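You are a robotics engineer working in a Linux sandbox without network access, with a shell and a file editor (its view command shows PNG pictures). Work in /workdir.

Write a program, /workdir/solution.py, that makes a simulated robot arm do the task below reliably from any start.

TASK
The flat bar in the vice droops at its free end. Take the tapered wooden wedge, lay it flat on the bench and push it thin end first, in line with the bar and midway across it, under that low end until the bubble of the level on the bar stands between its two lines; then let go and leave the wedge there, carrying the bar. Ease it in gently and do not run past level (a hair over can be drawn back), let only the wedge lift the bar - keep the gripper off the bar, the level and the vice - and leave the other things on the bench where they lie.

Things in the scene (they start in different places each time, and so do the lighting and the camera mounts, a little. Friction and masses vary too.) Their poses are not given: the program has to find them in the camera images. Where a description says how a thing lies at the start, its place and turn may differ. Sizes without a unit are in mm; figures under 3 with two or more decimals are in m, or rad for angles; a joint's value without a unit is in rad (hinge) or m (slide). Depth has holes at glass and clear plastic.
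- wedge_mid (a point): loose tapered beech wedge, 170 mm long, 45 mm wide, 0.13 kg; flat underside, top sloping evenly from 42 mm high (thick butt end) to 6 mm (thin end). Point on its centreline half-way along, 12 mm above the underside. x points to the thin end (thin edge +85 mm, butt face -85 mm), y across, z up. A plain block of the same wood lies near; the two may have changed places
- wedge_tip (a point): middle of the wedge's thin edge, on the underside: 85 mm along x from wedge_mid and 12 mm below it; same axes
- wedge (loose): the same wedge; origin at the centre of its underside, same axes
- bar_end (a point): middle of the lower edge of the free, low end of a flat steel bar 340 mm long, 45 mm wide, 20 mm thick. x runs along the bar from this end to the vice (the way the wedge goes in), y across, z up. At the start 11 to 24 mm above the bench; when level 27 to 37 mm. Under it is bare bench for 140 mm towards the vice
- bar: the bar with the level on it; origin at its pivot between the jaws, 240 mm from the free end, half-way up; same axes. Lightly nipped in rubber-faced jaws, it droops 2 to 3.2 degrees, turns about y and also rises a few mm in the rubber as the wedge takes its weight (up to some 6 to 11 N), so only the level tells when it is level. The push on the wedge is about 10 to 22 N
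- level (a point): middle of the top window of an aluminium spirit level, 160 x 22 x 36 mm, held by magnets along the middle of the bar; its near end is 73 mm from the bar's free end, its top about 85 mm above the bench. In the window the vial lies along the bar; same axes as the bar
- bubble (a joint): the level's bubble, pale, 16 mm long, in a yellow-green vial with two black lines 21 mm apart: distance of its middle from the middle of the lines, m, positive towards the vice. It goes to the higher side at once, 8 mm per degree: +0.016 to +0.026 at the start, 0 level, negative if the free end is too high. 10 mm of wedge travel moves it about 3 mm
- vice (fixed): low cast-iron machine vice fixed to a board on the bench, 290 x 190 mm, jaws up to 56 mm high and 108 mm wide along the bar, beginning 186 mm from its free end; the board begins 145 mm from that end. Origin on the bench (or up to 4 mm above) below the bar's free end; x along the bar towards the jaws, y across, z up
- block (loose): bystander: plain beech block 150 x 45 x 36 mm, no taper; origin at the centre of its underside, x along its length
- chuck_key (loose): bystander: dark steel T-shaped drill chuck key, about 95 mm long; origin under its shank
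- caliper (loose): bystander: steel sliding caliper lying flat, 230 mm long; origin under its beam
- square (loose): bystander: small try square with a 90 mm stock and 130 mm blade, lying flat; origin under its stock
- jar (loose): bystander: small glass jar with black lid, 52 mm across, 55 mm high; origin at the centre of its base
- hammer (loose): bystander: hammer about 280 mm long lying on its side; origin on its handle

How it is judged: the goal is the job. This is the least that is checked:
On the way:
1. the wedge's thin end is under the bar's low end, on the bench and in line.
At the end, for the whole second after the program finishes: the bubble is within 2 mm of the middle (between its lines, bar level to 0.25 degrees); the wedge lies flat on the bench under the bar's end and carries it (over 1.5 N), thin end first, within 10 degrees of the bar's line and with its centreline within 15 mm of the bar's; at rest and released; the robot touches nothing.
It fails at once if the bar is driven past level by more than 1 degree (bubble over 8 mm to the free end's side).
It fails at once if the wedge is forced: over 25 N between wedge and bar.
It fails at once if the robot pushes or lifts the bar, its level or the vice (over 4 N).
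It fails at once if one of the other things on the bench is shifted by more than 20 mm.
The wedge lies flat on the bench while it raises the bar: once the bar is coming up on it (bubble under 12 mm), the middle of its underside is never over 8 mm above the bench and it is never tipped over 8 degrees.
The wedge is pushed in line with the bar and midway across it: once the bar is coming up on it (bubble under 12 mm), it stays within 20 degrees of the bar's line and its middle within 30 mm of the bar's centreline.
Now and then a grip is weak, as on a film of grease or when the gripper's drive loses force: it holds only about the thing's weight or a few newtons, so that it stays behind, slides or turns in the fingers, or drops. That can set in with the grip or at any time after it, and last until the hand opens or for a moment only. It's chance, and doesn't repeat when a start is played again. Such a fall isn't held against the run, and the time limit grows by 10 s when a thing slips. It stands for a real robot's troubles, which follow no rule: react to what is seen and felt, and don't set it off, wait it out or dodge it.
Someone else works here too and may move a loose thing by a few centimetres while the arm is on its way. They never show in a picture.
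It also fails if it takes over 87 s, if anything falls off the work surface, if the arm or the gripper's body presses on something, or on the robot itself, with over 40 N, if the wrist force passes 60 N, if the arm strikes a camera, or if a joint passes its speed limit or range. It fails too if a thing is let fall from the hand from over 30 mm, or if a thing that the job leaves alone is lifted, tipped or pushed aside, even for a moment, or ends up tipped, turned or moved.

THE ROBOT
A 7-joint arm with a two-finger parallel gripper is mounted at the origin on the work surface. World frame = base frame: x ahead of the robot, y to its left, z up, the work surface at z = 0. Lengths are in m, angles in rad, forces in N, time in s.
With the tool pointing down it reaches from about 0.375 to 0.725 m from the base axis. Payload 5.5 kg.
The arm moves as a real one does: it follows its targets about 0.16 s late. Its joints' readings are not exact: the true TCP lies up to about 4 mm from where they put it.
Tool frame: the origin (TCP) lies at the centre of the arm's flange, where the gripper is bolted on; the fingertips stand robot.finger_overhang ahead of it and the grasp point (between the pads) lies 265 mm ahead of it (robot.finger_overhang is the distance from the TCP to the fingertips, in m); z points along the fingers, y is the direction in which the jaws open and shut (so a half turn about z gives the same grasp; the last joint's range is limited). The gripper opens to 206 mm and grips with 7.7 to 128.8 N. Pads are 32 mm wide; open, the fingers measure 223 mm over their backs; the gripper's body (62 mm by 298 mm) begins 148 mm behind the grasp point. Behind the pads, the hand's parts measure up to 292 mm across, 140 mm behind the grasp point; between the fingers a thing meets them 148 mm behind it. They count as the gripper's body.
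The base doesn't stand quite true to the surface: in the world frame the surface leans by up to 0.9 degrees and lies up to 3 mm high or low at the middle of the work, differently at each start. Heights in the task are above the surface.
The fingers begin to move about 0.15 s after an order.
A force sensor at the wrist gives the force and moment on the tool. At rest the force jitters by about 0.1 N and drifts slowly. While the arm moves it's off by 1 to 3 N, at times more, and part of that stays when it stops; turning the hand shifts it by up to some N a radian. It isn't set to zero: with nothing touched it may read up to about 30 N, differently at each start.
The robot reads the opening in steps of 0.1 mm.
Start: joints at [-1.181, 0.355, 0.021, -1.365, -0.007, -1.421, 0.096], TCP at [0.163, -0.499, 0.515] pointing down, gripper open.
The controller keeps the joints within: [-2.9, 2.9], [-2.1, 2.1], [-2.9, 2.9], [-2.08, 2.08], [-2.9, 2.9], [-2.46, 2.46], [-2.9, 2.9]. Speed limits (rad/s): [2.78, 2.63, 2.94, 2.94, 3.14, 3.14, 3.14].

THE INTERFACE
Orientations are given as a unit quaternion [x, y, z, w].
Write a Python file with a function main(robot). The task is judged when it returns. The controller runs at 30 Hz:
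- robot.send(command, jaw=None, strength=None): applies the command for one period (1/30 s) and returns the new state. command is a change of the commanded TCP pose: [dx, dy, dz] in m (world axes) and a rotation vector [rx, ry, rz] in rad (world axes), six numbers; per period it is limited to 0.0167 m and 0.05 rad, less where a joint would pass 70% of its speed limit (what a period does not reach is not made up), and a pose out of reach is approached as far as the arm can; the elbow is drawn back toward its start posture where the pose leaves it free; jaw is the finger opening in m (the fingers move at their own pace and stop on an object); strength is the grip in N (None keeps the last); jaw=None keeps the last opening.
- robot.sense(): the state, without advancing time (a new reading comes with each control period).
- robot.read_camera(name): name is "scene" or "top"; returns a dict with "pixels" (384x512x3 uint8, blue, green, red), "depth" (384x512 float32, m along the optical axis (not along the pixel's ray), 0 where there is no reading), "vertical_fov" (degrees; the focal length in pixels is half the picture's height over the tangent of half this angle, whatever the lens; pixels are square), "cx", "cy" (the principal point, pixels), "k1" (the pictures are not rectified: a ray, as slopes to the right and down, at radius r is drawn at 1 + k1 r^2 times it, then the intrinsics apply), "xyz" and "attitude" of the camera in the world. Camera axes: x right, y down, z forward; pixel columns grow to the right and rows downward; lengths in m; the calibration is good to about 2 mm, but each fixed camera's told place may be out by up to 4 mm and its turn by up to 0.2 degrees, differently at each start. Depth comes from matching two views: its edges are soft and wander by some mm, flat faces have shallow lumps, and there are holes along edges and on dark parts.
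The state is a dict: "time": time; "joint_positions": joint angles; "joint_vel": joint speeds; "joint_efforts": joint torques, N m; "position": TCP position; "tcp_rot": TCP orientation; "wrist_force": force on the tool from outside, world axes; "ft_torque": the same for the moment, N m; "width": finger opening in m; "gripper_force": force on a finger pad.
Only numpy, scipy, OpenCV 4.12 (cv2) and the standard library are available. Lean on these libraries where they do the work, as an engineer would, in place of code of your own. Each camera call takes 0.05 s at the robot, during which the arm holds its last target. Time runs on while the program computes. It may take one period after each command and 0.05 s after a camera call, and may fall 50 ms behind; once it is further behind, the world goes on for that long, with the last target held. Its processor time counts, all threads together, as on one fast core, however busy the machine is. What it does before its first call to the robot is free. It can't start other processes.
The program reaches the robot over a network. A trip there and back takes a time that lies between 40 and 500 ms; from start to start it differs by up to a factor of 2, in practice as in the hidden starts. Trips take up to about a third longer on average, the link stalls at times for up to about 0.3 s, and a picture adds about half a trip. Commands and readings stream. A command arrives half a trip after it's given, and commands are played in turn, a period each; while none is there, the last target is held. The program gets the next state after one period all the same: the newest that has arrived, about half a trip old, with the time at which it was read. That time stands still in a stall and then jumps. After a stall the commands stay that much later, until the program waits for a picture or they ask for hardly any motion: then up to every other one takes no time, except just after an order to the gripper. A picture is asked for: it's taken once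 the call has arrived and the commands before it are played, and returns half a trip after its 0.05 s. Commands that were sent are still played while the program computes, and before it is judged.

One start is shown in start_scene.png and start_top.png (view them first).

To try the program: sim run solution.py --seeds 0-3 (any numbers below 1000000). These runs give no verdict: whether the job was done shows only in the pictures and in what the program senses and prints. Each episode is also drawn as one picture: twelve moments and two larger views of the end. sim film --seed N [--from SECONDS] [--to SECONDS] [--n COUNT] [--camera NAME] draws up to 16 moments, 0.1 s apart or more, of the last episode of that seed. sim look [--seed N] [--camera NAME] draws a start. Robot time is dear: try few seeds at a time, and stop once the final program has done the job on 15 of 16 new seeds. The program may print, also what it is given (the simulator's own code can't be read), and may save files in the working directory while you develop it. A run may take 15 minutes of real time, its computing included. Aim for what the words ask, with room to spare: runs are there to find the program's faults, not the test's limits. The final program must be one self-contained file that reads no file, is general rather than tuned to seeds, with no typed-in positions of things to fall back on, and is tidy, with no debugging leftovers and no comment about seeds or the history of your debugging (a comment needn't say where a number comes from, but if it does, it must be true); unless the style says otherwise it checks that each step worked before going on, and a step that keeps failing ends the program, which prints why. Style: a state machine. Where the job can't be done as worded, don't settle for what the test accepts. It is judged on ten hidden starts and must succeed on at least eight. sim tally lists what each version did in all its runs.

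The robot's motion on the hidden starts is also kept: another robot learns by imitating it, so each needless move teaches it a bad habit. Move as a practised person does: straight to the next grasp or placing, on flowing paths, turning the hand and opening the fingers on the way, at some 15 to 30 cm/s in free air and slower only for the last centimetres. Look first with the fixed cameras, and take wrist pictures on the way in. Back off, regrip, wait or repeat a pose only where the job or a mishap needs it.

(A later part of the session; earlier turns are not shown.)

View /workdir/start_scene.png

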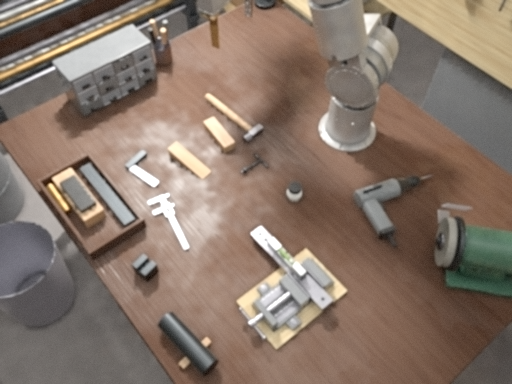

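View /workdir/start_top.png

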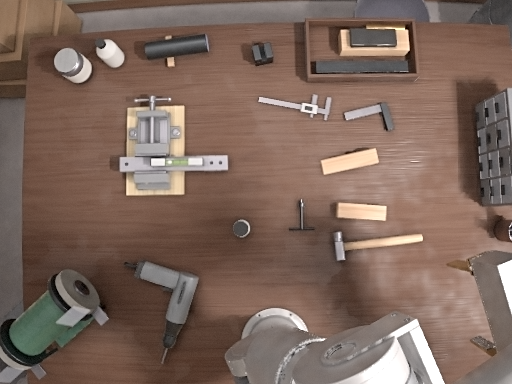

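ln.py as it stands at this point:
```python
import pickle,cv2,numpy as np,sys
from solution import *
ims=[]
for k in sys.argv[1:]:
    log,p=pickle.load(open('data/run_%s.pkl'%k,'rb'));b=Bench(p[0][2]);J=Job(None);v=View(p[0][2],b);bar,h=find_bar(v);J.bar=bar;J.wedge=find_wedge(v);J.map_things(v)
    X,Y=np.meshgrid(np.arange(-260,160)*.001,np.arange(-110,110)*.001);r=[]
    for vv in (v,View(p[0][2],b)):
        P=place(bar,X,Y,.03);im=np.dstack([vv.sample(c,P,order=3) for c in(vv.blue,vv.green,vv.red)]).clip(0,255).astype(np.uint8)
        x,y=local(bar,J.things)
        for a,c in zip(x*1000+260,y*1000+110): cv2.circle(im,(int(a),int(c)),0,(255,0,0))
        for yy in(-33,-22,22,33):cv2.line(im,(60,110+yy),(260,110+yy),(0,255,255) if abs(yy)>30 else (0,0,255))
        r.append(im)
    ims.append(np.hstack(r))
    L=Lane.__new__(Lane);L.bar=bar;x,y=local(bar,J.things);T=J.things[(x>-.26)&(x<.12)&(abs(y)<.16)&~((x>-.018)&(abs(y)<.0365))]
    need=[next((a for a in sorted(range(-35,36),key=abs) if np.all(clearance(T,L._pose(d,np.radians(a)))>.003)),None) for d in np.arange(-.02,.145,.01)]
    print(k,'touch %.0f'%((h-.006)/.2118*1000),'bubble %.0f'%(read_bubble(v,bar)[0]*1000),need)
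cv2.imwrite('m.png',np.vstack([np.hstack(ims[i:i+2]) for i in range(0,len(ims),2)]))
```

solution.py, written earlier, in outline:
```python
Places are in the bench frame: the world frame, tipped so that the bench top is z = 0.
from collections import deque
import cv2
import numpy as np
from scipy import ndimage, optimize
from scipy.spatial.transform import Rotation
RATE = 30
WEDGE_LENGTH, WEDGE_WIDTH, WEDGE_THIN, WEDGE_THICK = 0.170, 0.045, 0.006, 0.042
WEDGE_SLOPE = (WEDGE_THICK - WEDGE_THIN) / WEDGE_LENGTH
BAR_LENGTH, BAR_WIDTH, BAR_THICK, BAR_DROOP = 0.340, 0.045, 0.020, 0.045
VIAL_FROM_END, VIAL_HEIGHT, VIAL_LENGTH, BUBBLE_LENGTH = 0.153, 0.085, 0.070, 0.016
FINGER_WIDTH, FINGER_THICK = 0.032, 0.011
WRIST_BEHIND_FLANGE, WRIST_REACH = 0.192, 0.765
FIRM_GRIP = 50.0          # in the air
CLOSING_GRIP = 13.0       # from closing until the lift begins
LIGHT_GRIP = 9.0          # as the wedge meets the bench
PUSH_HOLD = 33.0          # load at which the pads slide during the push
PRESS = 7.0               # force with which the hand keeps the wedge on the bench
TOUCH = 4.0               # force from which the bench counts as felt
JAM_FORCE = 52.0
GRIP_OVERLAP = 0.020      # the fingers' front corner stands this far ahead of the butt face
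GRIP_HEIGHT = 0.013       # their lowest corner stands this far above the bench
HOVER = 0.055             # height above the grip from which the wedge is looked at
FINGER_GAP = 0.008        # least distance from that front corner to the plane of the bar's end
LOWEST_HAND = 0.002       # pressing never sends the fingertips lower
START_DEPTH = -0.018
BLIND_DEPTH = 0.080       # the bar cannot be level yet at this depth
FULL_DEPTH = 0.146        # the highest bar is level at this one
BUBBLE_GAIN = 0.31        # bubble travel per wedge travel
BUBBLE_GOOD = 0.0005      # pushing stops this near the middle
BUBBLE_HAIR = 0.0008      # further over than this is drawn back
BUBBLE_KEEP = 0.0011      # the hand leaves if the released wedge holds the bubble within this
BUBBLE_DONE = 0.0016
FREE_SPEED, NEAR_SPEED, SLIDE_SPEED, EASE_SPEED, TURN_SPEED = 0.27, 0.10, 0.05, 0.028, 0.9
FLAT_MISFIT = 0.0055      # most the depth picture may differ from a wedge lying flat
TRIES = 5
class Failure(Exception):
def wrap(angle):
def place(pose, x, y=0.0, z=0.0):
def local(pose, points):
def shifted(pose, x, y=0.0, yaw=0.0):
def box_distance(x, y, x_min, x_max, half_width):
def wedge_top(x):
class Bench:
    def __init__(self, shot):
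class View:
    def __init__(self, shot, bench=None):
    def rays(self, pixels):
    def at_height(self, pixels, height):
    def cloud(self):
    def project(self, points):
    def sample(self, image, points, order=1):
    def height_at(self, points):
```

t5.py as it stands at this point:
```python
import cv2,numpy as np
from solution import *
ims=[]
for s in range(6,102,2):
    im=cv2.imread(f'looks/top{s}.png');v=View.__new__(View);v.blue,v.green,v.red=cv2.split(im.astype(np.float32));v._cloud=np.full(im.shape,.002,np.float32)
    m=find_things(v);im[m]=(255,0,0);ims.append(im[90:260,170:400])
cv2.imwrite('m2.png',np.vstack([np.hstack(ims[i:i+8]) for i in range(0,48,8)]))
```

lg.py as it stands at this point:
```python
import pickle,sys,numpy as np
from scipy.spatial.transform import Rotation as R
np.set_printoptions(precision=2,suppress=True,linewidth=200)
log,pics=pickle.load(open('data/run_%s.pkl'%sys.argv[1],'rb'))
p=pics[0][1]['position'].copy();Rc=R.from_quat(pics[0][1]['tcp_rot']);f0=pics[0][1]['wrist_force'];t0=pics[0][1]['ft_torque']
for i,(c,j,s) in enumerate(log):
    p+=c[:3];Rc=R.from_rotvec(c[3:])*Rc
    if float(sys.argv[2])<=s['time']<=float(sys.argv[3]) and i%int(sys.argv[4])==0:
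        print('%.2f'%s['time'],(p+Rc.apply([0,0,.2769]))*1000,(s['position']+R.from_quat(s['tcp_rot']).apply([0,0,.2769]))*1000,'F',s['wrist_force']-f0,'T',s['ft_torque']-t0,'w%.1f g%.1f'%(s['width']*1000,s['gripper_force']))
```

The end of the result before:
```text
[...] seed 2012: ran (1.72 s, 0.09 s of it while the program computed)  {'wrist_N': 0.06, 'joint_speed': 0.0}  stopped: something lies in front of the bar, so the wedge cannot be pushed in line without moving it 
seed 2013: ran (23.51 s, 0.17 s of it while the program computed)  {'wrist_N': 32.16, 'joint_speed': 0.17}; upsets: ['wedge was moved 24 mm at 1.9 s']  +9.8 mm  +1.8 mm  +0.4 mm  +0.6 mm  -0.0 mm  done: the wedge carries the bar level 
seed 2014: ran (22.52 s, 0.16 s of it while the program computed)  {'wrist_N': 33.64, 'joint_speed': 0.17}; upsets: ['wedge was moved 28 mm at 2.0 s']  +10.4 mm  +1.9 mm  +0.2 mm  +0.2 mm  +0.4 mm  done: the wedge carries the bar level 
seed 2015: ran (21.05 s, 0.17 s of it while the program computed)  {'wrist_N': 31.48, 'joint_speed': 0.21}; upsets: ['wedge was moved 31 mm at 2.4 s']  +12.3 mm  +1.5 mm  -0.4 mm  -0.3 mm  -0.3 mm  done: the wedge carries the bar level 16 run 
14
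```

```bash
cd /workdir; cp m.png ends.png; sim film --seed 2001 --from 5 --to 9.4 --n 8 --camera scene; cat solution.py wrap.txt > dev.py; sim run dev.py --seeds 2004,2012 | grep key > k.txt; python3 ln.py $(awk '{print $2}' k.txt);  sim run dev.py --seeds 2001,2008 | grep -v -E ' s  (aim|survey|approach|gauge|push)|drawn|bubble'
```

View /workdir/m.png

View /workdir/ends.png

```text
picture: /workdir/pics/part_4_2001.png
67501 touch 68 bubble 23 [10, 10, 10, 10, 10, 10, 10, 10, 10, 10, 10, 10, 11, 17, 17, 17, 17]
83321 touch 44 bubble 20 [26, 26, 26, 26, 26, 26, 26, 26, 26, 26, 27, 31, 32, 32, 32, 1, 1]
seed 2001: ran (20.07 s, 0.18 s of it while the program computed)
  peaks (forces smoothed over 0.04 s; joint_speed as a share of its limit): {'wrist_N': 30.73, 'joint_speed': 0.32}
  printed:
      2.4 s  inspect
      3.1 s  grasp
      4.8 s  carry
      8.0 s  set_down
     15.7 s  release
     16.6 s  withdraw
    done: the wedge carries the bar level
    key 64837
seed 2008: ran (22.52 s, 0.18 s of it while the program computed)
  peaks (forces smoothed over 0.04 s; joint_speed as a share of its limit): {'wrist_N': 31.07, 'joint_speed': 0.22}
  printed:
      2.8 s  inspect
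      3.4 s  grasp
      5.1 s  carry
      6.8 s  set_down
     18.0 s  release
     19.1 s  withdraw
    done: the wedge carries the bar level
    key 60115
2 run
```

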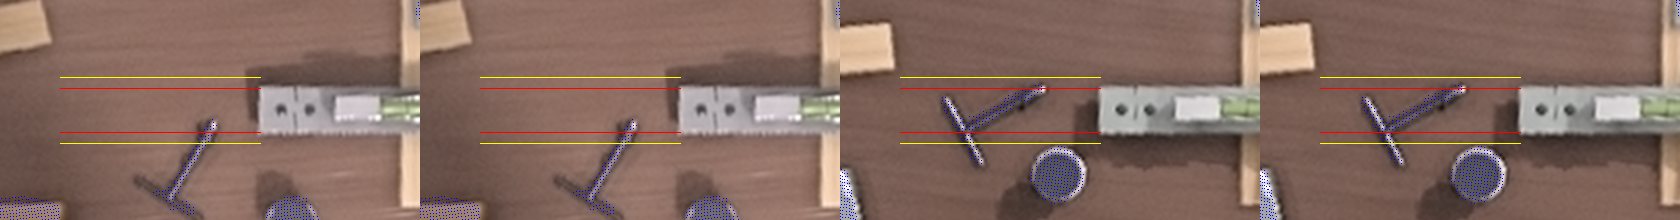

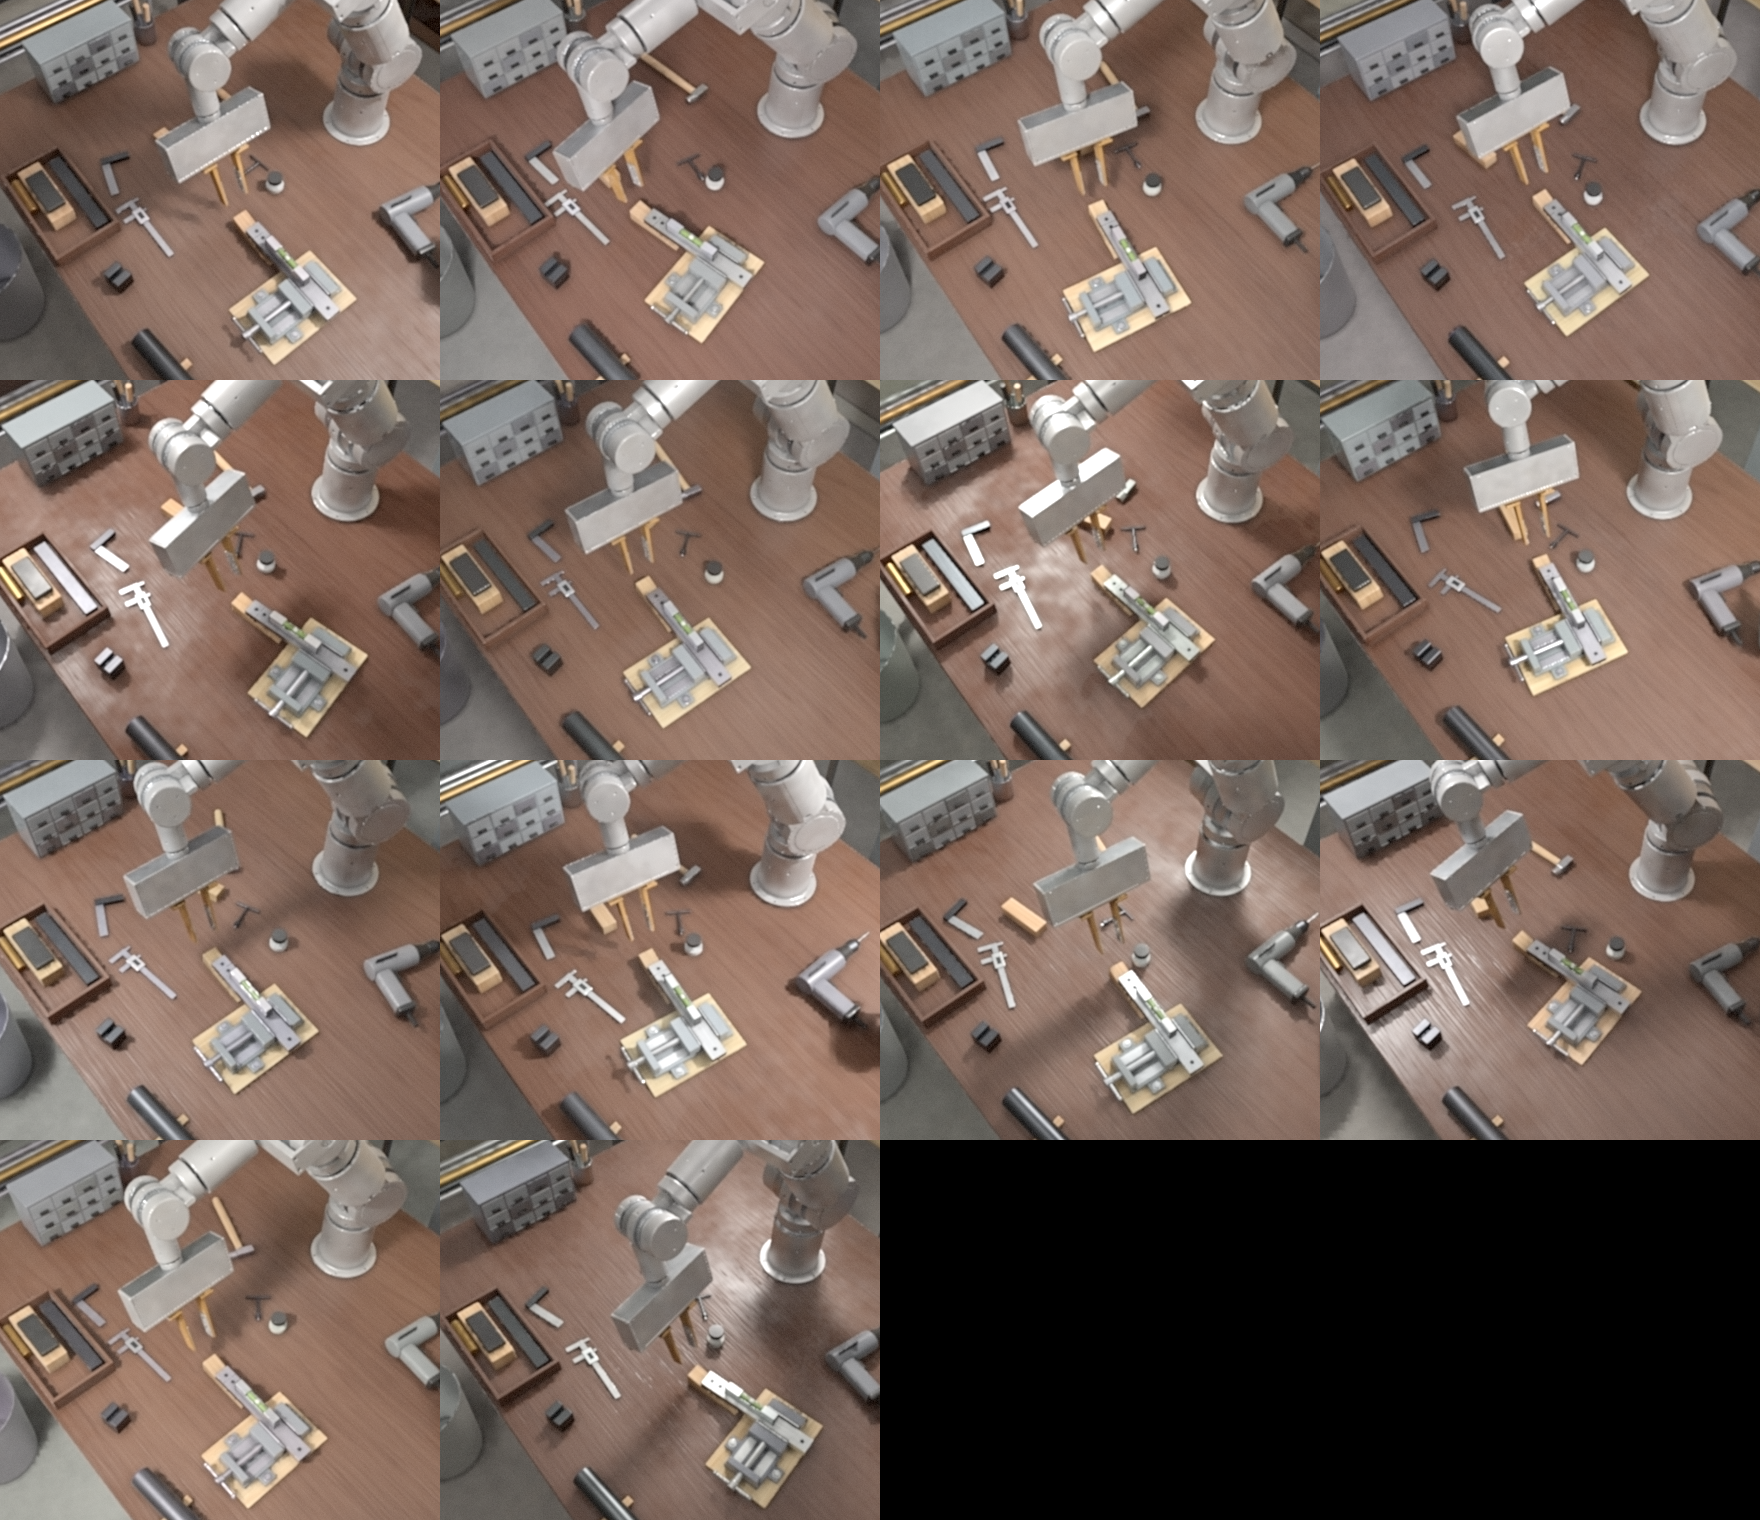

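```bash
cd /workdir; cat > rate.py <<'E'
import pickle,cv2,numpy as np,glob
from solution import *
sh=pickle.load(open('data/run_10057.pkl','rb'))[1][0][2];bad=[];sl=[];n=0
for s in range(6,102):
    v=View(dict(sh,pixels=cv2.imread(f'looks/top{s}.png')));px=np.dstack(np.indices((384,512))[::-1]);v._cloud=v.at_height(px,.012).astype(np.float32);v.hidden=lambda p:np.zeros(p.shape[:-1],bool)
    v.height_at=lambda p:np.full(p.shape[:-1],.085);vial=find_vial(v);W=v.warmth()
    g=min((shifted([vial[0],vial[1],a],-.153) for a in np.radians(np.arange(66,115,2))),key=lambda q:v.sample(W,place(q,np.linspace(.01,.07,9)[:,None],np.linspace(-.018,.018,5),.03)).mean())
    bar=fit_outline(v,-W,g,outline_of(np.r_[np.linspace(.008,.13,20),np.linspace(.305,.332,8)],[(0,-1),(.34,1)],.045,lambda x:.028+.045*x),.05)
    T=v._cloud[find_things(v)];T=T[box_distance(*local(bar,T),0,.34,.0225)>.014];n+=1
    try:
        L=Lane(bar,.052,T)
        if abs(L.slants).max()>0: sl.append(s)
    except Failure: bad.append(s)
print(n,bad,len(sl))
E
python3 rate.py; python3 - <<'E'
import cv2,numpy as np,re,subprocess,os
ims=[]
for f in re.findall(r'picture: (\S+)',open('r2.txt').read()):
    s=f.split('_')[-1][:-4];o=subprocess.run(['sim','look','--seed',s,'--camera','scene'],capture_output=True,text=True).stdout.split()[-1]
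    a=cv2.resize(cv2.imread(o,0),(600,450));b=cv2.imread(f,0)[675:1125,600:1200]
    ims.append(np.dstack([b,b,a])[70:330,90:430])
while len(ims)%5:ims.append(ims[0]*0)
cv2.imwrite('m.png',np.vstack([np.hstack(ims[i:i+5]) for i in range(0,len(ims),5)]))
E
sim tally | tail -30; grep -n -i -E 'seed|dbg|open\(' solution.py; python3 -m pyflakes solution.py 2>/dev/null; wc -l solution.py
```

View /workdir/m.png

View /workdir/pics/part_4_2001.png

```text
versions 1-3: 11 runs
version 4, dev.py: 2 runs, on seeds 0-1; peak wrist force 60 N, highest fall 0 mm, largest shift of a thing to be left alone 0 mm
version 5, dev.py: 2 runs, on seeds 0-1; peak wrist force 39 N, highest fall 0 mm, largest shift of a thing to be left alone 1 mm
version 6, dev.py: 4 runs, on seeds 0-3; peak wrist force 36 N, highest fall 0 mm, largest shift of a thing to be left alone 5 mm
version 7, dev.py: 9 runs, on seeds 4-12; peak wrist force 44 N, highest fall 0 mm, largest shift of a thing to be left alone 6 mm
version 8, dev.py: 9 runs, on seeds 6-7,12,19,33,39,58,73,97; peak wrist force 34 N, highest fall 0 mm, largest shift of a thing to be left alone 4 mm
version 9, devf.py: 5 runs, on seeds 0-3,5; peak wrist force 66 N, highest fall 10 mm, largest shift of a thing to be left alone 3 mm
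version 10, devf.py: 2 runs, on seeds 1,5; peak wrist force 37 N, highest fall 7 mm, largest shift of a thing to be left alone 0 mm
version 11, dev.py: 4 runs, on seeds 5,8,14,31; peak wrist force 40 N, highest fall 0 mm, largest shift of a thing to be left alone 0 mm
version 12, solution.py: 16 runs, on seeds 1000-1015; peak wrist force 35 N, highest fall 0 mm, largest shift of a thing to be left alone 0 mm
version 13, dev.py: 5 runs, on seeds 1000,1007-1008,1011-1012; peak wrist force 34 N, highest fall 0 mm, largest shift of a thing to be left alone 0 mm
version 14, solution.py as it stands: 16 runs, on seeds 2000-2015; peak wrist force 36 N, highest fall 0 mm, largest shift of a thing to be left alone 0 mm
version 15, dev.py: 4 runs, on seeds 2001,2004,2008,2012; peak wrist force 31 N, highest fall 0 mm, largest shift of a thing to be left alone 0 mm
896 solution.py
Traceback (most recent call last):
  File "/workdir/rate.py", line 9, in <module>
    T=v._cloud[find_things(v)];T=T[box_distance(*local(bar,T),0,.34,.0225)>.014];n+=1
                                                 ~~~~~^^^^^^^
  File "/workdir/solution.py", line 75, in local
    c, s = np.cos(pose[2]), np.sin(pose[2])
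                  ~~~~^^^
TypeError: 'NoneType' object is not subscriptable
```

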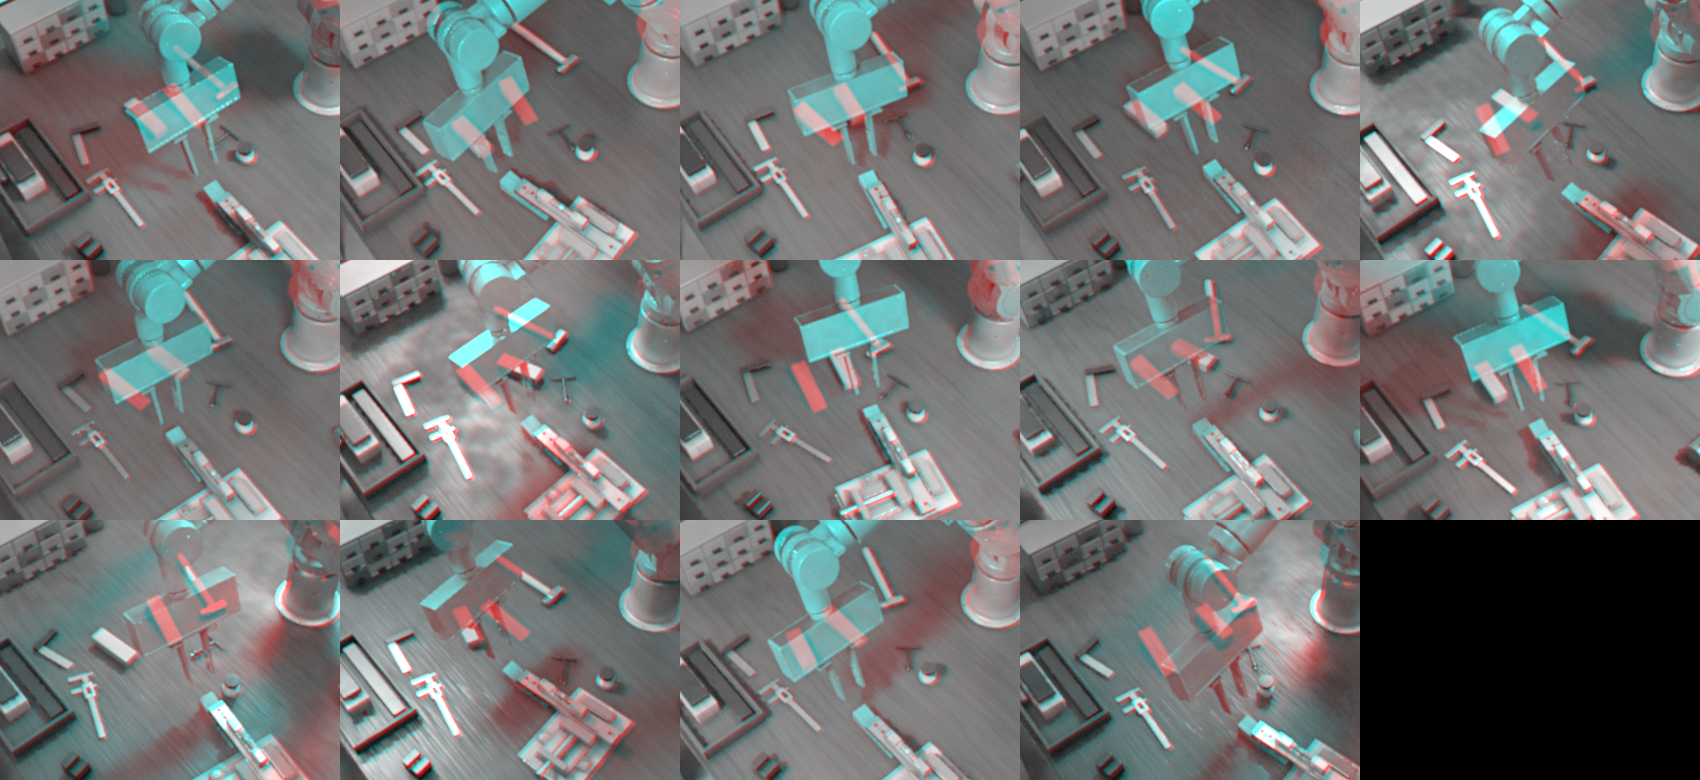

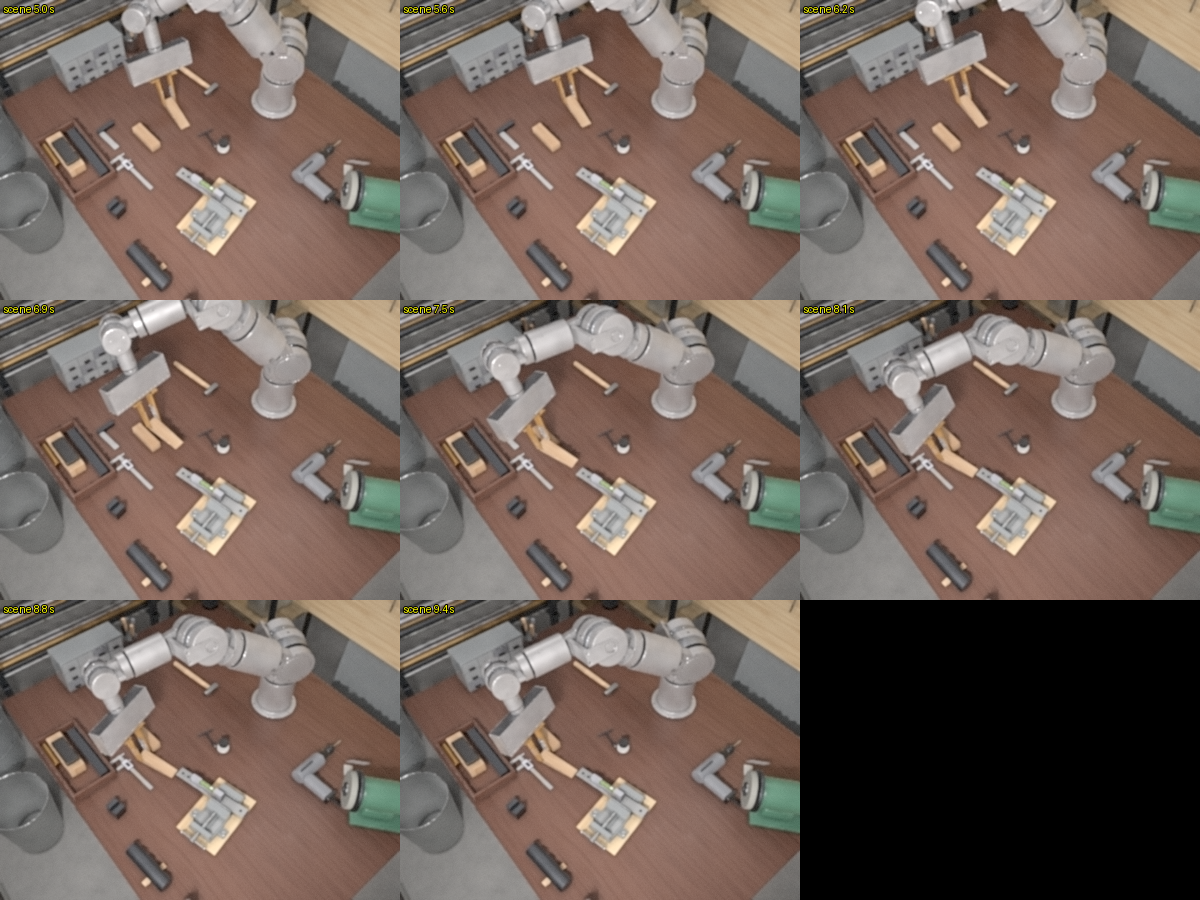

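```bash
cd /workdir; grep -n -E '^(def|class) ' solution.py; cat > an.py <<'E'
import cv2,numpy as np,pickle,subprocess,sys
ims=[]
for a in sys.argv[1:]:
    s,k=a.split(':');o=subprocess.run(['sim','look','--seed',s,'--camera','scene'],capture_output=True,text=True).stdout.split()[-1]
    a=cv2.imread(o,0);b=cv2.cvtColor(pickle.load(open('data/run_%s.pkl'%k,'rb'))[1][-1][2]['pixels'],cv2.COLOR_BGR2GRAY)
    im=cv2.resize(np.dstack([b,b,a])[120:280,130:340],None,fx=3,fy=3,interpolation=2);cv2.putText(im,s,(5,25),0,1,(0,255,255),2);ims.append(im)
while len(ims)%3:ims.append(ims[0]*0)
cv2.imwrite('m.png',np.vstack([np.hstack(ims[i:i+3]) for i in range(0,len(ims),3)]))
E
python3 an.py 0:10057 2:48498 3:35403 6:63089 10:80195 12:51257 73:18372 97:77628 7:84119
```

View /workdir/m.png

```text
56:class Failure(Exception):
62:def wrap(angle):
66:def place(pose, x, y=0.0, z=0.0):
73:def local(pose, points):
80:def shifted(pose, x, y=0.0, yaw=0.0):
84:def box_distance(x, y, x_min, x_max, half_width):
88:def wedge_top(x):
94:class Bench:
113:class View:
174:def fit_outline(view, image, pose, outline, contrast):
195:def outline_of(sides, ends, width, height):
202:def fit_wedge(view, pose, x_min=-WEDGE_LENGTH / 2, x_max=WEDGE_LENGTH / 2):
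209:def wedge_misfit(view, pose):
217:def find_wedge(view):
244:def follow_wedge(view, pose):
262:def find_wedge_under_bar(view, bar):
274:def find_vial(view, near=None):
294:def find_bar(view):
321:def find_things(view):
336:def read_bubble(view, bar):
373:def clearance(things, wedge):
382:class Lane:
428:def plan_carry(things, start, goal):
448:class Arm:
550:def raised(pose, height):
554:def drawn_up(pose, height):
561:class Job:
892:def main(robot):
```

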